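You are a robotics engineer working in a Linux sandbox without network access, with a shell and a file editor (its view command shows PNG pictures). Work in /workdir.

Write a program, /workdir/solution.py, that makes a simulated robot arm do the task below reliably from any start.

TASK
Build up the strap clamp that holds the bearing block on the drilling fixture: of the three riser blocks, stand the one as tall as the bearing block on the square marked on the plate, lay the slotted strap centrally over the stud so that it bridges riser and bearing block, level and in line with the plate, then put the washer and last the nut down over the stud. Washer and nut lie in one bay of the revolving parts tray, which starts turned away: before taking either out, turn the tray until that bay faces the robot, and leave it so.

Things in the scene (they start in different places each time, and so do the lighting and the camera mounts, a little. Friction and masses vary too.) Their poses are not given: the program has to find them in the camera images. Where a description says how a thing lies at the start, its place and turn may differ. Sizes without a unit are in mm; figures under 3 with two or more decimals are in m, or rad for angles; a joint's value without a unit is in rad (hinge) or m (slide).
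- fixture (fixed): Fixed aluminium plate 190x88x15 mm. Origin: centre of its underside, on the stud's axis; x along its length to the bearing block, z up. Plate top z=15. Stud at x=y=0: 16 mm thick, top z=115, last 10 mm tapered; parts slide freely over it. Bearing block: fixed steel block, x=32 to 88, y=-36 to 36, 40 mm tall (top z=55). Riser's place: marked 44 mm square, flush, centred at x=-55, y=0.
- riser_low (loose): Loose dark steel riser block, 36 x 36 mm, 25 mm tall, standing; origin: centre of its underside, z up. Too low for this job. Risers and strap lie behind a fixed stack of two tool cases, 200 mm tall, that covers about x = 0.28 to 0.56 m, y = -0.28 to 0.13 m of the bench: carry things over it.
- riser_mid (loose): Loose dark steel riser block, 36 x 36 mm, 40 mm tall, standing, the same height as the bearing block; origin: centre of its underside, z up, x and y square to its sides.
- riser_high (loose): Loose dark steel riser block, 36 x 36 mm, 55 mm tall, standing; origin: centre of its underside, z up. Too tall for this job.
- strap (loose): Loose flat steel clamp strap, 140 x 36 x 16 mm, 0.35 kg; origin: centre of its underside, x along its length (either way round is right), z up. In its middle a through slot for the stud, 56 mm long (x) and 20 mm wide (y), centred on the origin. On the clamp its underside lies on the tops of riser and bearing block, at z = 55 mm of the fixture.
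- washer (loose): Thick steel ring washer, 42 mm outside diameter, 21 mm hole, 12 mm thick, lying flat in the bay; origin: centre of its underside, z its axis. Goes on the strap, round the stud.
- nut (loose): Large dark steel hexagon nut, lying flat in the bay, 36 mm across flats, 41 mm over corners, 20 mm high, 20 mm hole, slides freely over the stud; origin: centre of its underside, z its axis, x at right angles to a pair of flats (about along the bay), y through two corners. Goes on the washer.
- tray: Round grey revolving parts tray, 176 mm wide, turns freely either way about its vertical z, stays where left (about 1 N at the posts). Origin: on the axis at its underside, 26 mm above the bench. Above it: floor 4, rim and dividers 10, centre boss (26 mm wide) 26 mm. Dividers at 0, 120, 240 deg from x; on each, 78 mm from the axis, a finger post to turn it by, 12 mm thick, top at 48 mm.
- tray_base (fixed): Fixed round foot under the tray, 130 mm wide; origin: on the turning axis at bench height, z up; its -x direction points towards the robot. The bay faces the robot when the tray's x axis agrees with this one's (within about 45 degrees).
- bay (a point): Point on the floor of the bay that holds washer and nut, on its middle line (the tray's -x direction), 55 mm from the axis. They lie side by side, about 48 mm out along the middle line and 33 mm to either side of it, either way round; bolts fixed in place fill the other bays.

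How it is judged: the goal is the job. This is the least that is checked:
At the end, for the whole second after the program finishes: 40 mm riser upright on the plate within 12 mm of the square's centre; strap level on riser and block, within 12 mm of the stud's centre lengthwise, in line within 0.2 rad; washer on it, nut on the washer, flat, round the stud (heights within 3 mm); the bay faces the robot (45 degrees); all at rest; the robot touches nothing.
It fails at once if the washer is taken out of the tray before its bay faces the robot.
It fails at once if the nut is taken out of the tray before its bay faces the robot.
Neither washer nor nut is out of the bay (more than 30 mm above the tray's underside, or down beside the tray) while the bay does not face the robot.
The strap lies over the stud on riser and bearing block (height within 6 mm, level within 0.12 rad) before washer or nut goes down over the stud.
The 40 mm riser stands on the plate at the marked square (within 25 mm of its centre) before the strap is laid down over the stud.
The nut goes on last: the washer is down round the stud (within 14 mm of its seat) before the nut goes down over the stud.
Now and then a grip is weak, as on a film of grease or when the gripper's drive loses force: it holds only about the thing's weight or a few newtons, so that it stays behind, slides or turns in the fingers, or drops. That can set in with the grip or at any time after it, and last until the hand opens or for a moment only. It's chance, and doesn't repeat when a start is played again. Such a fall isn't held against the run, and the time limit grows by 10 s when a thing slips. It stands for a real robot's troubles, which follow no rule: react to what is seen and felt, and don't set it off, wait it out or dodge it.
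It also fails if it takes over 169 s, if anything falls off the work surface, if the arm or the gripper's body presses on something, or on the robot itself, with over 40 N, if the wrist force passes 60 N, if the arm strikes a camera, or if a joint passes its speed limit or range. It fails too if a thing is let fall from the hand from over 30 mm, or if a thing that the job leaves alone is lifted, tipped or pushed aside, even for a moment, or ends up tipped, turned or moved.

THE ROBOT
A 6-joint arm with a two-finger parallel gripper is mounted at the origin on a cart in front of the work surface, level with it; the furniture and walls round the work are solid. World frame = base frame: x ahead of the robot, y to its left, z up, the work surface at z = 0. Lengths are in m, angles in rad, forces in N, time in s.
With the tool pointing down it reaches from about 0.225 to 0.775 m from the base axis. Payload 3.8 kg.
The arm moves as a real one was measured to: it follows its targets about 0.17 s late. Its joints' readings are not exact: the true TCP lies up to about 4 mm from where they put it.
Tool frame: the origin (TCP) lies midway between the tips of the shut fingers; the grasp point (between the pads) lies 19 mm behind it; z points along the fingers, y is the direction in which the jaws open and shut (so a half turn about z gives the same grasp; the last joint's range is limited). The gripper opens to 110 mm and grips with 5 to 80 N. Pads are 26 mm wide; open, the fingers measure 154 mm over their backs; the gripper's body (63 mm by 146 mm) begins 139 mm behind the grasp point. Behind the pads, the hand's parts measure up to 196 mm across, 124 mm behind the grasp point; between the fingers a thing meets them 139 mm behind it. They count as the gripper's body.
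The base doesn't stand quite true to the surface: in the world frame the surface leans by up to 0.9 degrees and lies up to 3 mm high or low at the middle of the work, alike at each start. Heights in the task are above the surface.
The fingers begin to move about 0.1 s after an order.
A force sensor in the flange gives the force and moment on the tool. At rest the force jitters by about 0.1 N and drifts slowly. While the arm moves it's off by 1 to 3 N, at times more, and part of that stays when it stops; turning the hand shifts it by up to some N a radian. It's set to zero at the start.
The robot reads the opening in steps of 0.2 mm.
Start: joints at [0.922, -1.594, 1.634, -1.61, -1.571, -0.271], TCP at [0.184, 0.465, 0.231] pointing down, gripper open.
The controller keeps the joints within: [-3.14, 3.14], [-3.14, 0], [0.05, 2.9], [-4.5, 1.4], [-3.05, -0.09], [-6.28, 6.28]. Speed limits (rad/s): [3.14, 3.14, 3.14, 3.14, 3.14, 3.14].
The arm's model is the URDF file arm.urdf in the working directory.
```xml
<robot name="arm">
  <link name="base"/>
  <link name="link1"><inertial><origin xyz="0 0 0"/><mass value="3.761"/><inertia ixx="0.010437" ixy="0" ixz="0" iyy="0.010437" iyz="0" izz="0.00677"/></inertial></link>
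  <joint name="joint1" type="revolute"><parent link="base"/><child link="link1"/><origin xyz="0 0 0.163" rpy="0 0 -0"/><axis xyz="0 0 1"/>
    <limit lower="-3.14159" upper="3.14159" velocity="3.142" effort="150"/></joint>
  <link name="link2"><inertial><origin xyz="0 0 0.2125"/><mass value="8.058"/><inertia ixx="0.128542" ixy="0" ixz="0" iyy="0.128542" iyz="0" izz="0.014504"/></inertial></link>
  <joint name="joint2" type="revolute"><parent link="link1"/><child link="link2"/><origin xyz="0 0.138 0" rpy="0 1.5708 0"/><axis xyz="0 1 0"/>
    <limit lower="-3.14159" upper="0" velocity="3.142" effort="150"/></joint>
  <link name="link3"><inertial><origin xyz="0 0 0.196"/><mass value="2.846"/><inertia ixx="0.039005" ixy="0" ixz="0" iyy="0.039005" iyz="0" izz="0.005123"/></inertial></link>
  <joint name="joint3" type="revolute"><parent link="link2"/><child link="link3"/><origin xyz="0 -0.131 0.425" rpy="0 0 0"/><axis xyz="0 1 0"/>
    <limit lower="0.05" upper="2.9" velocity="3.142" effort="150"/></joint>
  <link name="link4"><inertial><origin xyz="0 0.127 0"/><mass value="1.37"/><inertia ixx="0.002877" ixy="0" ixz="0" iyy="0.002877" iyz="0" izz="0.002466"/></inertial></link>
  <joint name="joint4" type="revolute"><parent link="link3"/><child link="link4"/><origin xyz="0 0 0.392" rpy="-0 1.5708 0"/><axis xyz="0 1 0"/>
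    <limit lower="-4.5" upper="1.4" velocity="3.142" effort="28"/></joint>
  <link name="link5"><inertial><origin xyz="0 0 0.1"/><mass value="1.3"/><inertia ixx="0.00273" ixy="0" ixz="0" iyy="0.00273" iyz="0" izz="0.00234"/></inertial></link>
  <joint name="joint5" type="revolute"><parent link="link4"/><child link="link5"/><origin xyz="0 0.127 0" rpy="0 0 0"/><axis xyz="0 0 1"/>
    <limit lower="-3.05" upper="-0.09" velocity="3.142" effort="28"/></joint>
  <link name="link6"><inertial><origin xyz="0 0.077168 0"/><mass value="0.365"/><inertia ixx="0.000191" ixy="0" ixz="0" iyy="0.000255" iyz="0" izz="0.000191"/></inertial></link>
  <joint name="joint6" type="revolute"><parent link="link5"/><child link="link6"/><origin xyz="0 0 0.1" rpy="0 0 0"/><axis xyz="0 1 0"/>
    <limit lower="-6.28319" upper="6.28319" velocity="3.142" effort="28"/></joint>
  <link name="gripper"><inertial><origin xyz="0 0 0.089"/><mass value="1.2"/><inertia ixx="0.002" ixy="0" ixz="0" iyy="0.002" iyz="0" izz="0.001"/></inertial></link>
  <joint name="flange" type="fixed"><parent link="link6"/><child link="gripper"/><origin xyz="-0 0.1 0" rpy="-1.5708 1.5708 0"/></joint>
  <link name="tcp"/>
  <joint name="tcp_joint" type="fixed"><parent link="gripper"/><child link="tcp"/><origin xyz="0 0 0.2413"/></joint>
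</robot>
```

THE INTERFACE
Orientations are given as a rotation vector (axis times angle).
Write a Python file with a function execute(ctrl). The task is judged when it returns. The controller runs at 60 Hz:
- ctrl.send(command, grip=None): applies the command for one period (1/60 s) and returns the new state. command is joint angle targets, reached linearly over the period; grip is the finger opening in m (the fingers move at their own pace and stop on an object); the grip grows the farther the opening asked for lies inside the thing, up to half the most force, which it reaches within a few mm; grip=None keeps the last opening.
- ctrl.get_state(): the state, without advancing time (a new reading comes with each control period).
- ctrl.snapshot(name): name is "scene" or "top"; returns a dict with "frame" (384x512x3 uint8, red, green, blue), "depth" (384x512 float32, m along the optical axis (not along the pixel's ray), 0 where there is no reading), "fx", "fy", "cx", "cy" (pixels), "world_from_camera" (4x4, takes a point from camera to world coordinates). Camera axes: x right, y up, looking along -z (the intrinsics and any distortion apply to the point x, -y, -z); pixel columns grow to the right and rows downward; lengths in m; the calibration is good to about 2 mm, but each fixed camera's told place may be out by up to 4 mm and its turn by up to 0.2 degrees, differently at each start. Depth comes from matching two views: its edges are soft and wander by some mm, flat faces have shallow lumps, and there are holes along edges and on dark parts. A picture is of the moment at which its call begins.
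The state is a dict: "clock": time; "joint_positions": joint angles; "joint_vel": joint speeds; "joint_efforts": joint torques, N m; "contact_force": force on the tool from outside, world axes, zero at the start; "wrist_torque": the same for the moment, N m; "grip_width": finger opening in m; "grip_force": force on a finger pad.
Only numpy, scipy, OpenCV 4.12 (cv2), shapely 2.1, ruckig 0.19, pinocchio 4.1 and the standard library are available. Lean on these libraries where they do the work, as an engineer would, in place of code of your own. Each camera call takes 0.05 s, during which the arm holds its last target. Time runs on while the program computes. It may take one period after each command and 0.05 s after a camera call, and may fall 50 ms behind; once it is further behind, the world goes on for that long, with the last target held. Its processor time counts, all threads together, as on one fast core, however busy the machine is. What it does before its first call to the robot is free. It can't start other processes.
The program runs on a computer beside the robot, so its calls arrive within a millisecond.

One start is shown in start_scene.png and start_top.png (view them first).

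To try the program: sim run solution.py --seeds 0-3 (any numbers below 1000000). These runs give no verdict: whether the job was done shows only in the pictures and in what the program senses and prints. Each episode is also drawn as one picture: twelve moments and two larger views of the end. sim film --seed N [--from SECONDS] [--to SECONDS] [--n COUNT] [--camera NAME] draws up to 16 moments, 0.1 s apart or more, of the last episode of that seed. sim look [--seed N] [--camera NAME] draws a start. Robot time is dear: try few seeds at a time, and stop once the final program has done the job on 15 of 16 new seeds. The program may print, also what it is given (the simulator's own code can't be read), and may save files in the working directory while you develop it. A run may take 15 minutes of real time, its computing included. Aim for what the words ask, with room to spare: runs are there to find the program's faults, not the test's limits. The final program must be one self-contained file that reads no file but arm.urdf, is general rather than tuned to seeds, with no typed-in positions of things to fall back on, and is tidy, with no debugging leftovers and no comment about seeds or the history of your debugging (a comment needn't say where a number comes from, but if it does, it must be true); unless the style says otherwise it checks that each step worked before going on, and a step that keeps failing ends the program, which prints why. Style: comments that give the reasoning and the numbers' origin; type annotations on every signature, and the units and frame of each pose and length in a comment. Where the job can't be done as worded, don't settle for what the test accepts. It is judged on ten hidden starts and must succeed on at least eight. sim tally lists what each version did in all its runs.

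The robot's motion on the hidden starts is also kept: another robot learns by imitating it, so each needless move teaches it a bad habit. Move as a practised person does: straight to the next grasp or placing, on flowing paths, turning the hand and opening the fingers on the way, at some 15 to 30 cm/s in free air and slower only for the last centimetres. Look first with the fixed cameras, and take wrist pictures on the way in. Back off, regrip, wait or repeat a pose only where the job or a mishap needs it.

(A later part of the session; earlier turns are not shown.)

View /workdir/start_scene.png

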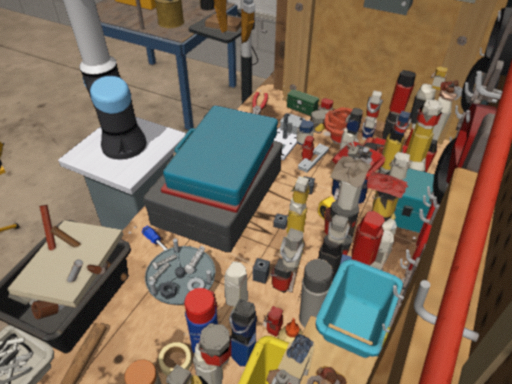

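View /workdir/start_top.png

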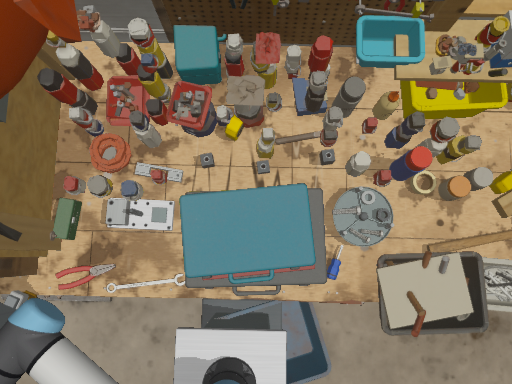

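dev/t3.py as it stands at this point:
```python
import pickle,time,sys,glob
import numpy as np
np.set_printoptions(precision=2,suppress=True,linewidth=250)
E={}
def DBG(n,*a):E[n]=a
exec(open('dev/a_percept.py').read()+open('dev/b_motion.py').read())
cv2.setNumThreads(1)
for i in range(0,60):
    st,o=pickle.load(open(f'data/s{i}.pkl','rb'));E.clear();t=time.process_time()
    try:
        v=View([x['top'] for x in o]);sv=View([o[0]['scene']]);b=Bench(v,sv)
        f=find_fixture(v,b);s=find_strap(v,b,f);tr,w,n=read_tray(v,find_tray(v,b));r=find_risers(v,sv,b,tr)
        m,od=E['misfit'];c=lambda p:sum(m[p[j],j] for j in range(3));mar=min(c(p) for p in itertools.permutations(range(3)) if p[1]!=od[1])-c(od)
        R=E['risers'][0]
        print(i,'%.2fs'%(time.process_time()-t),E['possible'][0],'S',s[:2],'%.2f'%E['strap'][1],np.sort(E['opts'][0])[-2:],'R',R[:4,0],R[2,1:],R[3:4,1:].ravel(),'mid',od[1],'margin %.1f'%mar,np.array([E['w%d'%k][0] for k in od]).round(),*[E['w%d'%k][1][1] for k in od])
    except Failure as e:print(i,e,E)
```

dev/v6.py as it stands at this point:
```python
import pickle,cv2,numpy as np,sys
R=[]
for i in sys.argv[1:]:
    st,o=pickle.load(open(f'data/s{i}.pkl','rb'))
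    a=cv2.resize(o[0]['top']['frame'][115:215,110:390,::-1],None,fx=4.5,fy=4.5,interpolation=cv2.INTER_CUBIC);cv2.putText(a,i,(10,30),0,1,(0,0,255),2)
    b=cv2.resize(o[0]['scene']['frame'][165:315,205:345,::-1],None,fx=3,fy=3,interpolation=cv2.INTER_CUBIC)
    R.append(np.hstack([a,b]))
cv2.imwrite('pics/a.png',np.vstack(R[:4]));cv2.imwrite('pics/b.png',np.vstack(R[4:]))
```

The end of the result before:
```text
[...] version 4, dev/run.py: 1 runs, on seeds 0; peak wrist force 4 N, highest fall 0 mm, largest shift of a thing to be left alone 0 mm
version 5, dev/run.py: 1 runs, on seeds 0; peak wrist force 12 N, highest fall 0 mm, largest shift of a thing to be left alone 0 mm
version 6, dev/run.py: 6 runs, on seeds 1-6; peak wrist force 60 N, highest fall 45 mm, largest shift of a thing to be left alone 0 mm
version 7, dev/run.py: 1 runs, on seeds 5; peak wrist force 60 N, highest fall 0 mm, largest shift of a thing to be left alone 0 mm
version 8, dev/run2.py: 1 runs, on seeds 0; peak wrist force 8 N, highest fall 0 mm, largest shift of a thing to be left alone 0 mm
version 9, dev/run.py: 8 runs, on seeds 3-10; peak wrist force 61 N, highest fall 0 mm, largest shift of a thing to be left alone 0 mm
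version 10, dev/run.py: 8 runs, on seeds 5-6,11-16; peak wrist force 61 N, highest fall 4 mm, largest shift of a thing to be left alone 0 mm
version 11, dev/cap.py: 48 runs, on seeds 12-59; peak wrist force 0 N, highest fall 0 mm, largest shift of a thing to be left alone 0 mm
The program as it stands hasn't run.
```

```bash
cd /workdir; cat > dev/v7.py <<'E'
import pickle,cv2,numpy as np,sys
R=[]
for i in sys.argv[1:]:
    st,o=pickle.load(open(f'data/s{i}.pkl','rb'))
    f=np.mean([x['top']['frame'] for x in o],0).astype(np.uint8)
    a=cv2.resize(f[110:225,100:400,::-1],None,fx=4,fy=4,interpolation=cv2.INTER_CUBIC);cv2.putText(a,i,(10,30),0,1,(0,0,255),2)
    b=cv2.resize(o[0]['scene']['frame'][165:318,205:345,::-1],None,fx=3,fy=3,interpolation=cv2.INTER_CUBIC)
    R.append(np.hstack([a[:459],b[:459]]))
cv2.imwrite('pics/a.png',np.vstack(R))
E
python3 dev/v7.py 24 31 15; OMP_NUM_THREADS=1 python3 dev/t3.py | cut -c1-230
```

View /workdir/pics/a.png

```text
0 0.46s 602 S [0.61 0.13] 0.78 [0.21 0.74] R [0.71 0.67 0.64 0.23] [ 0.6  -0.05] [0.77 0.04] mid 1 margin 2.9 [24. 37. 52.] [0.41 0.31 0.17] [0.25 0.42 0.32] [0.18 0.28 0.37]
1 0.42s 578 S [0.62 0.13] 0.62 [0.24 0.81] R [0.63 0.63 0.61 0.25] [ 0.59 -0.3 ] [0.76 0.04] mid 0 margin 2.8 [24. 42. 54.] [0.06 0.09 0.05] [0.37 0.35 0.16] [0.24 0.52 0.5 ]
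2 0.47s 646 S [0.62 0.1 ] 0.68 [0.23 0.72] R [0.69 0.69 0.64 0.26] [ 0.61 -0.05] [0.77 0.04] mid 0 margin 3.6 [25. 38. 58.] [0.45 0.23 0.23] [0.47 0.48 0.3 ] [0.16 0.17 0.22]
3 0.58s 613 S [0.61 0.14] 0.75 [0.26 0.7 ] R [0.72 0.65 0.59 0.25] [ 0.61 -0.25] [0.53 0.29] mid 0 margin 2.3 [24. 35. 53.] [0.45 0.4  0.12] [0.39 0.38 0.22] [0.16 0.43 0.48]
4 0.49s 912 S [0.56 0.22] 0.62 [0.32 0.78] R [0.7  0.67 0.59 0.33] [ 0.62 -0.28] [0.58 0.16] mid 0 margin 2.1 [23. 34. 51.] [0.31 0.21 0.14] [0.33 0.32 0.19] [0.16 0.41 0.43]
5 0.52s 1200 S [0.68 0.18] 0.78 [0.28 0.95] R [0.72 0.72 0.61 0.36] [ 0.66 -0.24] [0.57 0.33] mid 1 margin 2.8 [25. 41. 55.] [0.4  0.25 0.17] [0.47 0.44 0.26] [0.22 0.4  0.39]
6 0.61s 1327 S [0.67 0.17] 0.78 [0.27 0.66] R [0.68 0.66 0.61 0.29] [ 0.62 -0.12] [0.66 0.11] mid 0 margin 1.8 [26. 41. 57.] [0.43 0.35 0.19] [0.19 0.14 0.09] [0.22 0.51 0.47]
7 0.59s 685 S [0.68 0.2 ] 0.69 [0.32 0.83] R [0.69 0.63 0.63 0.32] [ 0.62 -0.32] [0.67 0.13] mid 0 margin 2.7 [23. 39. 53.] [0.29 0.14 0.12] [0.41 0.41 0.23] [0.15 0.1  0.11]
8 0.57s 527 S [0.63 0.14] 0.79 [0.23 1.02] R [0.74 0.7  0.65 0.29] [ 0.62 -0.06] [0.77 0.04] mid 1 margin 2.0 [25. 38. 51.] [0.32 0.16 0.11] [0.23 0.25 0.12] [0.2  0.43 0.44]
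9 0.47s 886 S [0.61 0.23] 0.67 [0.31 0.91] R [0.73 0.66 0.6  0.35] [ 0.64 -0.23] [0.6  0.16] mid 1 margin 2.1 [25. 40. 47.] [0.49 0.49 0.24] [0.39 0.4  0.3 ] [0.14 0.07 0.14]
10 0.50s 601 S [0.62 0.2 ] 0.57 [0.25 0.71] R [0.64 0.63 0.52 0.26] [ 0.63 -0.07] [0.55 0.31] mid 1 margin 2.2 [25. 39. 52.] [0.31 0.28 0.14] [0.11 0.1  0.08] [0.1  0.15 0.14]
11 0.47s 613 S [0.64 0.15] 0.81 [0.23 0.79] R [0.7  0.67 0.65 0.24] [0.63 0.02] [0.54 0.28] mid 0 margin 2.7 [24. 40. 57.] [0.05 0.06 0.11] [0.47 0.45 0.25] [0.27 0.47 0.51]
12 0.48s 766 S [0.65 0.22] 0.82 [0.27 0.88] R [0.73 0.63 0.55 0.26] [ 0.6  -0.32] [ 0.64 -0.35] mid 0 margin 2.6 [27. 40. 55.] [0.17 0.13 0.13] [0.33 0.37 0.15] [0.16 0.21 0.23]
13 0.50s 917 S [0.68 0.12] 0.75 [0.2 0.8] R [0.69 0.54 0.5  0.28] [ 0.72 -0.06] [0.51 0.32] mid 0 margin 2.8 [28. 41. 57.] [0.27 0.19 0.24] [0.48 0.52 0.45] [0.25 0.4  0.45]
14 0.44s 520 S [0.66 0.18] 0.66 [0.31 0.83] R [0.73 0.7  0.63 0.28] [ 0.59 -0.05] [ 0.64 -0.35] mid 0 margin 3.2 [26. 42. 55.] [0.39 0.15 0.16] [0.17 0.2  0.09] [0.15 0.4  0.43]
15 0.47s 836 S [0.59 0.11] 0.71 [0.28 0.77] R [0.61 0.57 0.24 0.22] [0.77 0.04] [0.55 0.32] mid 2 margin 1.0 [ 24. 100.  54.] [0.45 0.21 0.17] [0.15 0.11 0.18] [0.22 0.11 0.08]
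16 0.47s 674 S [0.61 0.21] 0.59 [0.29 0.79] R [0.74 0.69 0.58 0.28] [ 0.64 -0.3 ] [0.77 0.04] mid 0 margin 4.5 [25. 38. 55.] [0.43 0.24 0.19] [0.21 0.31 0.29] [0.29 0.24 0.56]
17 0.43s 598 S [0.64 0.18] 0.75 [0.29 0.67] R [0.68 0.65 0.61 0.24] [0.62 0.03] [0.54 0.34] mid 0 margin 1.9 [25. 36. 54.] [0.06 0.09 0.08] [0.49 0.48 0.26] [0.31 0.49 0.5 ]
18 0.41s 527 S [0.62 0.13] 0.65 [0.21 0.78] R [0.67 0.64 0.26 0.26] [0.77 0.04] [ 0.64 -0.34] mid 0 margin 3.2 [23. 40. 98.] [0.37 0.21 0.16] [0.44 0.49 0.19] [0.12 0.1  0.1 ]
19 0.44s 689 S [0.64 0.07] 0.65 [0.23 0.84] R [0.73 0.58 0.37 0.27] [ 0.66 -0.08] [ 0.64 -0.34] mid 2 margin 1.0 [23. 43. 57.] [0.09 0.07 0.12] [0.2  0.2  0.08] [0.3  0.53 0.53]
20 0.43s 515 S [0.65 0.19] 0.78 [0.28 0.68] R [0.7  0.63 0.61 0.23] [ 0.63 -0.09] [0.54 0.34] mid 0 margin 2.7 [27. 38. 55.] [0.43 0.38 0.17] [0.07 0.05 0.08] [0.21 0.42 0.45]
21 0.44s 771 S [0.62 0.23] 0.61 [0.27 0.78] R [0.63 0.59 0.48 0.24] [0.7  0.08] [0.77 0.04] mid 0 margin 2.2 [24. 42. 55.] [0.28 0.14 0.13] [0.33 0.35 0.31] [0.1  0.1  0.12]
22 0.44s 610 S [0.61 0.19] 0.69 [0.25 0.9 ] R [0.73 0.72 0.63 0.26] [ 0.6  -0.08] [ 0.64 -0.35] mid 1 margin 3.2 [25. 40. 55.] [0.43 0.34 0.15] [0.4  0.43 0.36] [0.09 0.13 0.1 ]
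23 0.48s 628 S [0.64 0.21] 0.79 [0.28 0.67] R [0.7  0.53 0.51 0.23] [ 0.63 -0.33] [0.55 0.34] mid 2 margin 2.5 [24. 44. 56.] [0.24 0.24 0.13] [0.11 0.11 0.12] [0.21 0.37 0.41]
24 the strap is not to be seen (best match 0.22) {'fixture': (array([ 0.44,  0.34, -0.  ,  1.58]), 0.7347145138900606), 'strap': (array([ 0.6 , -0.38,  0.  ,  0.22]), 0.2227740844298916)}
25 0.45s 711 S [0.69 0.1 ] 0.68 [0.25 0.61] R [0.57 0.56 0.43 0.25] [ 0.66 -0.06] [0.72 0.14] mid 2 margin 1.1 [22. 49. 48.] [0.59 0.27 0.15] [0.01 0.08 0.12] [0.32 0.52 0.57]
26 0.48s 1154 S [0.68 0.13] 0.72 [0.22 0.87] R [0.7  0.64 0.61 0.27] [0.6  0.08] [0.55 0.28] mid 0 margin 3.3 [20. 41. 53.] [0.3  0.14 0.13] [0.49 0.54 0.26] [0.25 0.47 0.48]
27 0.45s 626 S [0.53 0.26] 0.62 [0.3  0.79] R [0.7  0.63 0.62 0.29] [ 0.64 -0.19] [ 0.64 -0.35] mid 1 margin 3.3 [21. 39. 52.] [0.48 0.27 0.19] [0.2  0.2  0.14] [0.14 0.27 0.3 ]
28 0.44s 742 S [0.61 0.16] 0.79 [0.26 0.95] R [0.72 0.72 0.67 0.29] [ 0.62 -0.01] [ 0.64 -0.34] mid 1 margin 3.3 [25. 42. 53.] [0.33 0.23 0.19] [0.45 0.49 0.26] [0.2  0.48 0.46]
29 0.45s 660 S [0.66 0.17] 0.77 [0.23 0.94] R [0.73 0.67 0.62 0.27] [0.63 0.04] [ 0.64 -0.35] mid 0 margin 2.3 [24. 38. 54.] [0.1  0.07 0.07] [0.53 0.49 0.22] [0.25 0.47 0.5 ]
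30 0.46s 1000 S [0.64 0.08] 0.74 [0.34 0.88] R [0.71 0.68 0.55 0.3 ] [ 0.63 -0.31] [0.55 0.34] mid 0 margin 2.8 [24. 39. 62.] [0.24 0.17 0.12] [0.53 0.56 0.3 ] [0.3  0.46 0.52]
31 the strap is not to be seen (best match 0.24) {'fixture': (array([ 0.43,  0.27, -0.  ,  1.56]), 0.7574637285971498), 'strap': (array([ 0.58, -0.35,  0.  ,  2.04]), 0.2406635086694168)}
32 0.44s 888 S [0.62 0.21] 0.69 [0.31 0.81] R [0.7  0.7  0.58 0.29] [ 0.66 -0.19] [ 0.64 -0.34] mid 0 margin 2.5 [22. 42. 56.] [0.51 0.22 0.16] [0.35 0.35 0.16] [0.31 0.44 0.44]
33 0.47s 672 S [0.6 0.1] 0.72 [0.37 0.72] R [0.69 0.65 0.29 0.29] [0.71 0.09] [ 0.64 -0.35] mid 1 margin 0.7 [29. 36. 53.] [0.24 0.2  0.11] [0.5  0.51 0.25] [0.22 0.5  0.54]
34 0.44s 384 S [0.68 0.17] 0.71 [0.26 0.74] R [0.64 0.61 0.56 0.22] [ 0.66 -0.04] [0.55 0.31] mid 0 margin 2.8 [25. 39. 52.] [0.06 0.09 0.13] [0.44 0.42 0.36] [0.17 0.25 0.27]
35 0.47s 502 S [0.62 0.08] 0.68 [0.18 0.68] R [0.58 0.53 0.43 0.24] [0.71 0.12] [0.77 0.04] mid 0 margin 3.3 [23. 37. 54.] [0.49 0.21 0.2 ] [0.38 0.42 0.14] [0.23 0.21 0.23]
36 0.68s 700 S [0.65 0.16] 0.74 [0.19 0.81] R [0.66 0.64 0.6  0.26] [ 0.64 -0.02] [0.76 0.04] mid 0 margin 4.2 [23. 42. 54.] [0.14 0.14 0.13] [0.35 0.48 0.25] [0.29 0.34 0.45]
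37 0.57s 1093 S [0.63 0.06] 0.69 [0.26 0.83] R [0.63 0.61 0.36 0.34] [ 0.68 -0.06] [0.58 0.27] mid 0 margin 0.4 [48. 39. 54.] [0.07 0.08 0.08] [0.11 0.11 0.11] [0.16 0.31 0.25]
38 0.56s 1197 S [0.65 0.09] 0.68 [0.26 0.74] R [0.68 0.66 0.56 0.36] [ 0.64 -0.3 ] [0.58 0.19] mid 0 margin 3.0 [26. 39. 55.] [0.36 0.2  0.11] [0.47 0.45 0.26] [0.29 0.55 0.5 ]
39 0.46s 591 S [0.6  0.21] 0.60 [0.21 0.86] R [0.72 0.69 0.26 0.25] [ 0.64 -0.35] [0.77 0.04] mid 1 margin 0.8 [108.  39.  55.] [0.11 0.12 0.1 ] [0.27 0.28 0.13] [0.26 0.43 0.45]
40 0.49s 943 S [0.67 0.19] 0.62 [0.21 0.81] R [0.65 0.63 0.59 0.26] [ 0.67 -0.05] [0.52 0.37] mid 0 margin 3.6 [22. 37. 54.] [0.49 0.24 0.23] [0.19 0.44 0.2 ] [0.04 0.04 0.12]
41 0.49s 676 S [0.58 0.21] 0.68 [0.19 0.72] R [0.67 0.57 0.24 0.23] [0.56 0.22] [0.55 0.29] mid 0 margin 1.3 [42. 41. 55.] [0.15 0.11 0.12] [0.46 0.47 0.21] [0.19 0.42 0.52]
42 0.49s 803 S [0.65 0.11] 0.72 [0.36 0.8 ] R [0.63 0.61 0.61 0.22] [ 0.61 -0.15] [0.77 0.04] mid 1 margin 3.2 [24. 39. 56.] [0.55 0.49 0.22] [0.52 0.49 0.23] [0.11 0.22 0.21]
43 0.61s 530 S [0.59 0.22] 0.48 [0.26 0.82] R [0.74 0.56 0.53 0.27] [ 0.63 -0.31] [0.55 0.28] mid 1 margin 1.7 [25. 48. 56.] [0.15 0.11 0.1 ] [0.06 0.11 0.11] [0.05 0.1  0.08]
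44 0.63s 687 S [0.66 0.11] 0.73 [0.23 0.66] R [0.73 0.73 0.47 0.29] [ 0.71 -0.06] [0.52 0.34] mid 0 margin 3.0 [52. 43. 55.] [0.49 0.21 0.2 ] [0.52 0.5  0.24] [0.25 0.57 0.6 ]
45 0.45s 515 S [0.59 0.23] 0.61 [0.21 0.63] R [0.69 0.65 0.55 0.24] [ 0.65 -0.27] [0.77 0.04] mid 0 margin 4.2 [22. 39. 54.] [0.52 0.41 0.24] [0.12 0.34 0.35] [0.16 0.16 0.42]
46 0.45s 990 S [0.64 0.15] 0.74 [0.24 0.74] R [0.72 0.6  0.58 0.3 ] [ 0.64 -0.14] [ 0.64 -0.35] mid 0 margin 2.8 [24. 38. 53.] [0.43 0.37 0.19] [0.18 0.2  0.15] [0.15 0.32 0.27]
47 0.43s 923 S [0.61 0.15] 0.80 [0.23 0.88] R [0.77 0.67 0.31 0.28] [0.53 0.2 ] [0.77 0.05] mid 0 margin 1.0 [11. 41. 55.] [0.09 0.09 0.07] [0.42 0.43 0.18] [0.11 0.08 0.08]
48 0.44s 466 S [0.59 0.13] 0.82 [0.31 0.77] R [0.72 0.69 0.64 0.26] [ 0.61 -0.13] [0.77 0.04] mid 1 margin 2.7 [23. 40. 53.] [0.45 0.18 0.25] [0.58 0.49 0.26] [0.31 0.42 0.37]
49 0.45s 1011 S [0.69 0.13] 0.70 [0.2 0.9] R [0.69 0.65 0.61 0.28] [ 0.61 -0.27] [0.55 0.25] mid 1 margin 2.2 [29. 39. 56.] [0.27 0.26 0.11] [0.5  0.52 0.47] [0.13 0.11 0.14]
50 0.57s 811 S [0.67 0.23] 0.70 [0.31 0.79] R [0.69 0.65 0.55 0.25] [ 0.62 -0.33] [0.52 0.27] mid 0 margin 2.4 [27. 38. 64.] [0.27 0.15 0.13] [0.42 0.45 0.19] [0.13 0.1  0.09]
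51 0.52s 572 S [0.64 0.18] 0.76 [0.23 0.83] R [0.76 0.72 0.63 0.26] [0.64 0.01] [0.77 0.04] mid 1 margin 3.2 [25. 39. 52.] [0.16 0.13 0.12] [0.46 0.51 0.22] [0.19 0.5  0.54]
52 0.43s 433 S [0.6  0.19] 0.66 [0.21 0.75] R [0.73 0.69 0.63 0.23] [ 0.62 -0.23] [0.77 0.04] mid 0 margin 2.9 [26. 43. 58.] [0.57 0.44 0.17] [0.11 0.08 0.03] [0.26 0.44 0.49]
53 0.44s 703 S [0.63 0.13] 0.77 [0.24 0.88] R [0.69 0.61 0.26 0.26] [ 0.63 -0.33] [0.77 0.04] mid 0 margin 0.9 [51. 40. 55.] [0.11 0.12 0.12] [0.5  0.47 0.35] [0.25 0.22 0.33]
54 0.45s 626 S [0.6  0.03] 0.74 [0.2  0.75] R [0.58 0.58 0.47 0.26] [ 0.71 -0.06] [0.77 0.04] mid 2 margin 2.0 [26. 57. 56.] [0.49 0.29 0.18] [0.44 0.39 0.18] [0.2  0.5  0.52]
55 0.51s 977 S [0.65 0.21] 0.83 [0.24 0.84] R [0.65 0.59 0.57 0.36] [0.69 0.09] [0.64 0.15] mid 0 margin 2.3 [30. 38. 54.] [0.3  0.1  0.16] [0.18 0.16 0.13] [0.12 0.13 0.14]
56 0.44s 844 S [0.65 0.16] 0.76 [0.25 0.71] R [0.72 0.66 0.62 0.26] [ 0.61 -0.19] [0.51 0.35] mid 1 margin 4.4 [23. 39. 53.] [0.51 0.35 0.24] [0.15 0.15 0.07] [0.2  0.18 0.5 ]
57 0.42s 671 S [0.63 0.17] 0.74 [0.28 0.87] R [0.74 0.74 0.63 0.28] [ 0.59 -0.3 ] [ 0.64 -0.35] mid 1 margin 3.1 [24. 39. 56.] [0.13 0.16 0.09] [0.53 0.55 0.28] [0.15 0.25 0.27]
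58 0.48s 740 S [0.69 0.19] 0.65 [0.24 0.75] R [0.63 0.62 0.3  0.25] [0.7  0.13] [ 0.66 -0.08] mid 1 margin 1.1 [19. 43. 54.] [0.21 0.16 0.13] [0.38 0.4  0.34] [0.12 0.4  0.42]
59 0.47s 1078 S [0.63 0.16] 0.75 [0.27 0.79] R [0.72 0.7  0.63 0.3 ] [ 0.6  -0.13] [0.55 0.27] mid 0 margin 3.2 [26. 39. 52.] [0.49 0.36 0.19] [0.54 0.53 0.41] [0.26 0.39 0.45]
```

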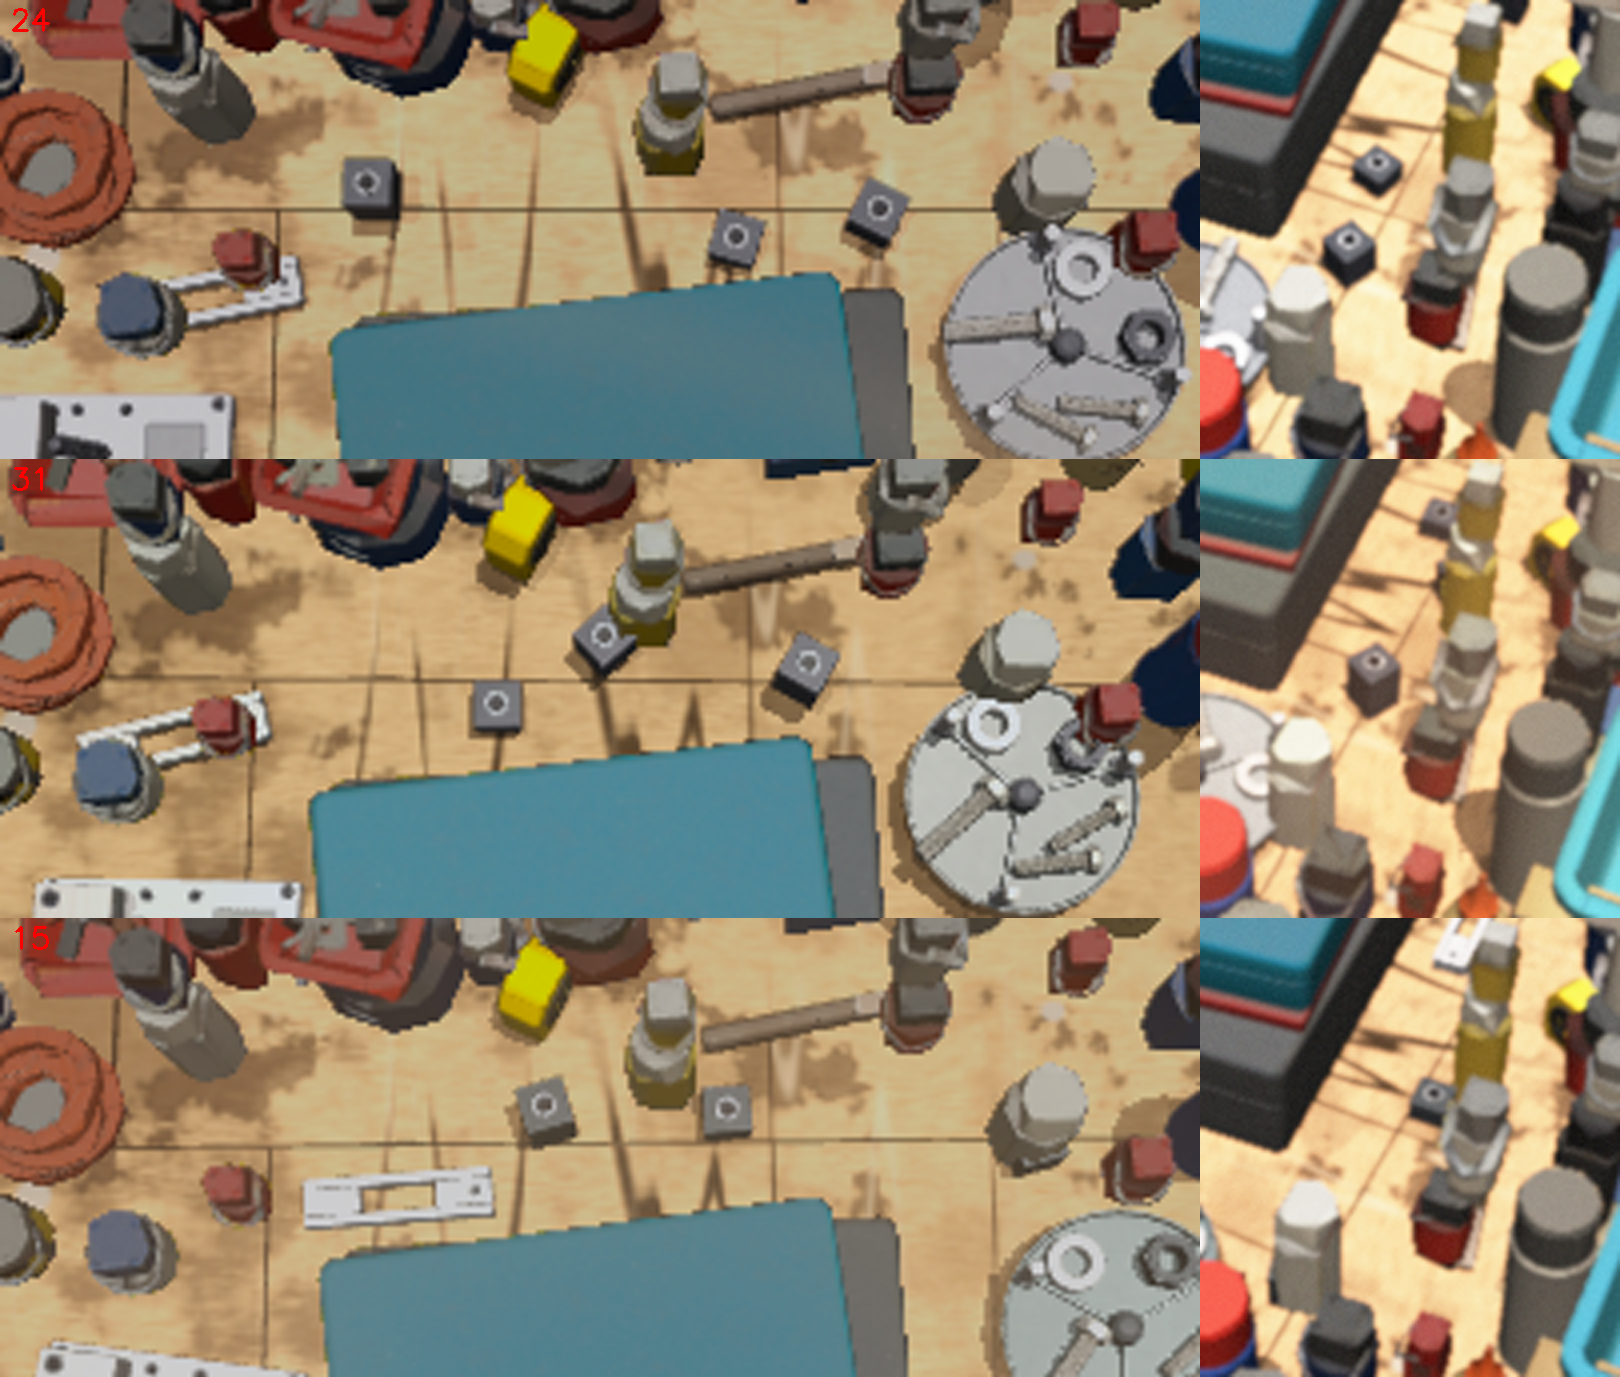

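```bash
cd /workdir; cat > dev/t5.py <<'E'
import pickle,time,sys,glob
import numpy as np
np.set_printoptions(precision=3,suppress=True,linewidth=250)
E={}
def DBG(n,*a):E[n]=a
exec(open('dev/a_percept.py').read()+open('dev/b_motion.py').read())
cv2.setNumThreads(1)
for i in (24,31,27,43):
    st,o=pickle.load(open(f'data/s{i}.pkl','rb'))
    v=View([x['top'] for x in o]);sv=View([o[0]['scene']]);b=Bench(v,sv);f=find_fixture(v,b)
    off_plate = np.any(np.abs(turned(GRID - f[:2], -f[3])) > [0.105, 0.055], -1)
    g=grey_patches(v,b,(0.14,0.036,0.016),BEHIND_CASES&off_plate,10,True)
    print(i,np.array(g))
    xy=GRID[(abs(GRID[...,0]-.56)<.05)&(abs(GRID[...,1]-.25)<.06)]
    P=np.vstack([np.c_[xy,b.z(xy),np.full(len(xy),y)] for y in np.arange(0,np.pi,.1)])
    s=v.score(STRAP_MODEL,P,3*MM);print(v.fit(STRAP_MODEL,P[s.argmax()],3*MM))
E
OMP_NUM_THREADS=1 python3 dev/t5.py
```

```text
24 [[ 0.556 -0.364  0.002  1.571]
 [ 0.604 -0.384  0.002  0.157]
 [ 0.572 -0.34   0.002  2.042]
 [ 0.548 -0.392  0.002  0.157]
 [ 0.544 -0.316  0.001  2.985]
 [ 0.556 -0.42   0.002  0.785]
 [ 0.66  -0.404  0.002  1.728]
 [ 0.608 -0.348  0.002  2.67 ]
 [ 0.656 -0.372  0.002  0.157]
 [ 0.664 -0.344  0.002  1.257]]
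(array([ 0.556,  0.264, -0.001,  1.754]), 0.42695421563412034)
31 [[ 0.572 -0.344  0.002  2.199]
 [ 0.52  -0.372  0.002  2.199]
 [ 0.516 -0.316  0.001  0.314]
 [ 0.564 -0.312  0.002  2.67 ]
 [ 0.62  -0.38   0.002  0.   ]
 [ 0.66  -0.38   0.002  0.157]
 [ 0.516 -0.428  0.002  2.827]
 [ 0.664 -0.348  0.002  1.571]
 [ 0.664 -0.352  0.002  1.571]
 [ 0.664 -0.356  0.002  1.571]]
(array([ 0.587,  0.269, -0.001,  1.821]), 0.48348627495814606)
27 [[ 0.512 -0.328  0.003  2.827]
 [ 0.532  0.256 -0.002  1.885]
 [ 0.54   0.228 -0.002  1.728]
 [ 0.524 -0.384  0.004  1.414]
 [ 0.66  -0.376  0.004  1.571]
 [ 0.66  -0.38   0.004  1.571]
 [ 0.66  -0.384  0.004  1.571]
 [ 0.66  -0.392  0.004  1.571]
 [ 0.66  -0.36   0.004  1.571]
 [ 0.66  -0.364  0.004  1.571]]
(array([ 0.535,  0.257, -0.002,  1.768]), 0.6204063227644774)
43 [[ 0.592  0.22  -0.001  1.885]
 [ 0.54  -0.416  0.003  0.942]
 [ 0.56  -0.408  0.003  1.257]
 [ 0.512 -0.452  0.003  0.157]
 [ 0.544 -0.348  0.002  2.356]
 [ 0.616 -0.384  0.003  0.157]
 [ 0.612  0.16  -0.001  1.885]
 [ 0.648 -0.356  0.003  1.885]
 [ 0.656 -0.412  0.003  1.571]
 [ 0.564  0.296 -0.002  1.885]]
(array([ 0.591,  0.223, -0.001,  1.932]), 0.48109455730982426)
```

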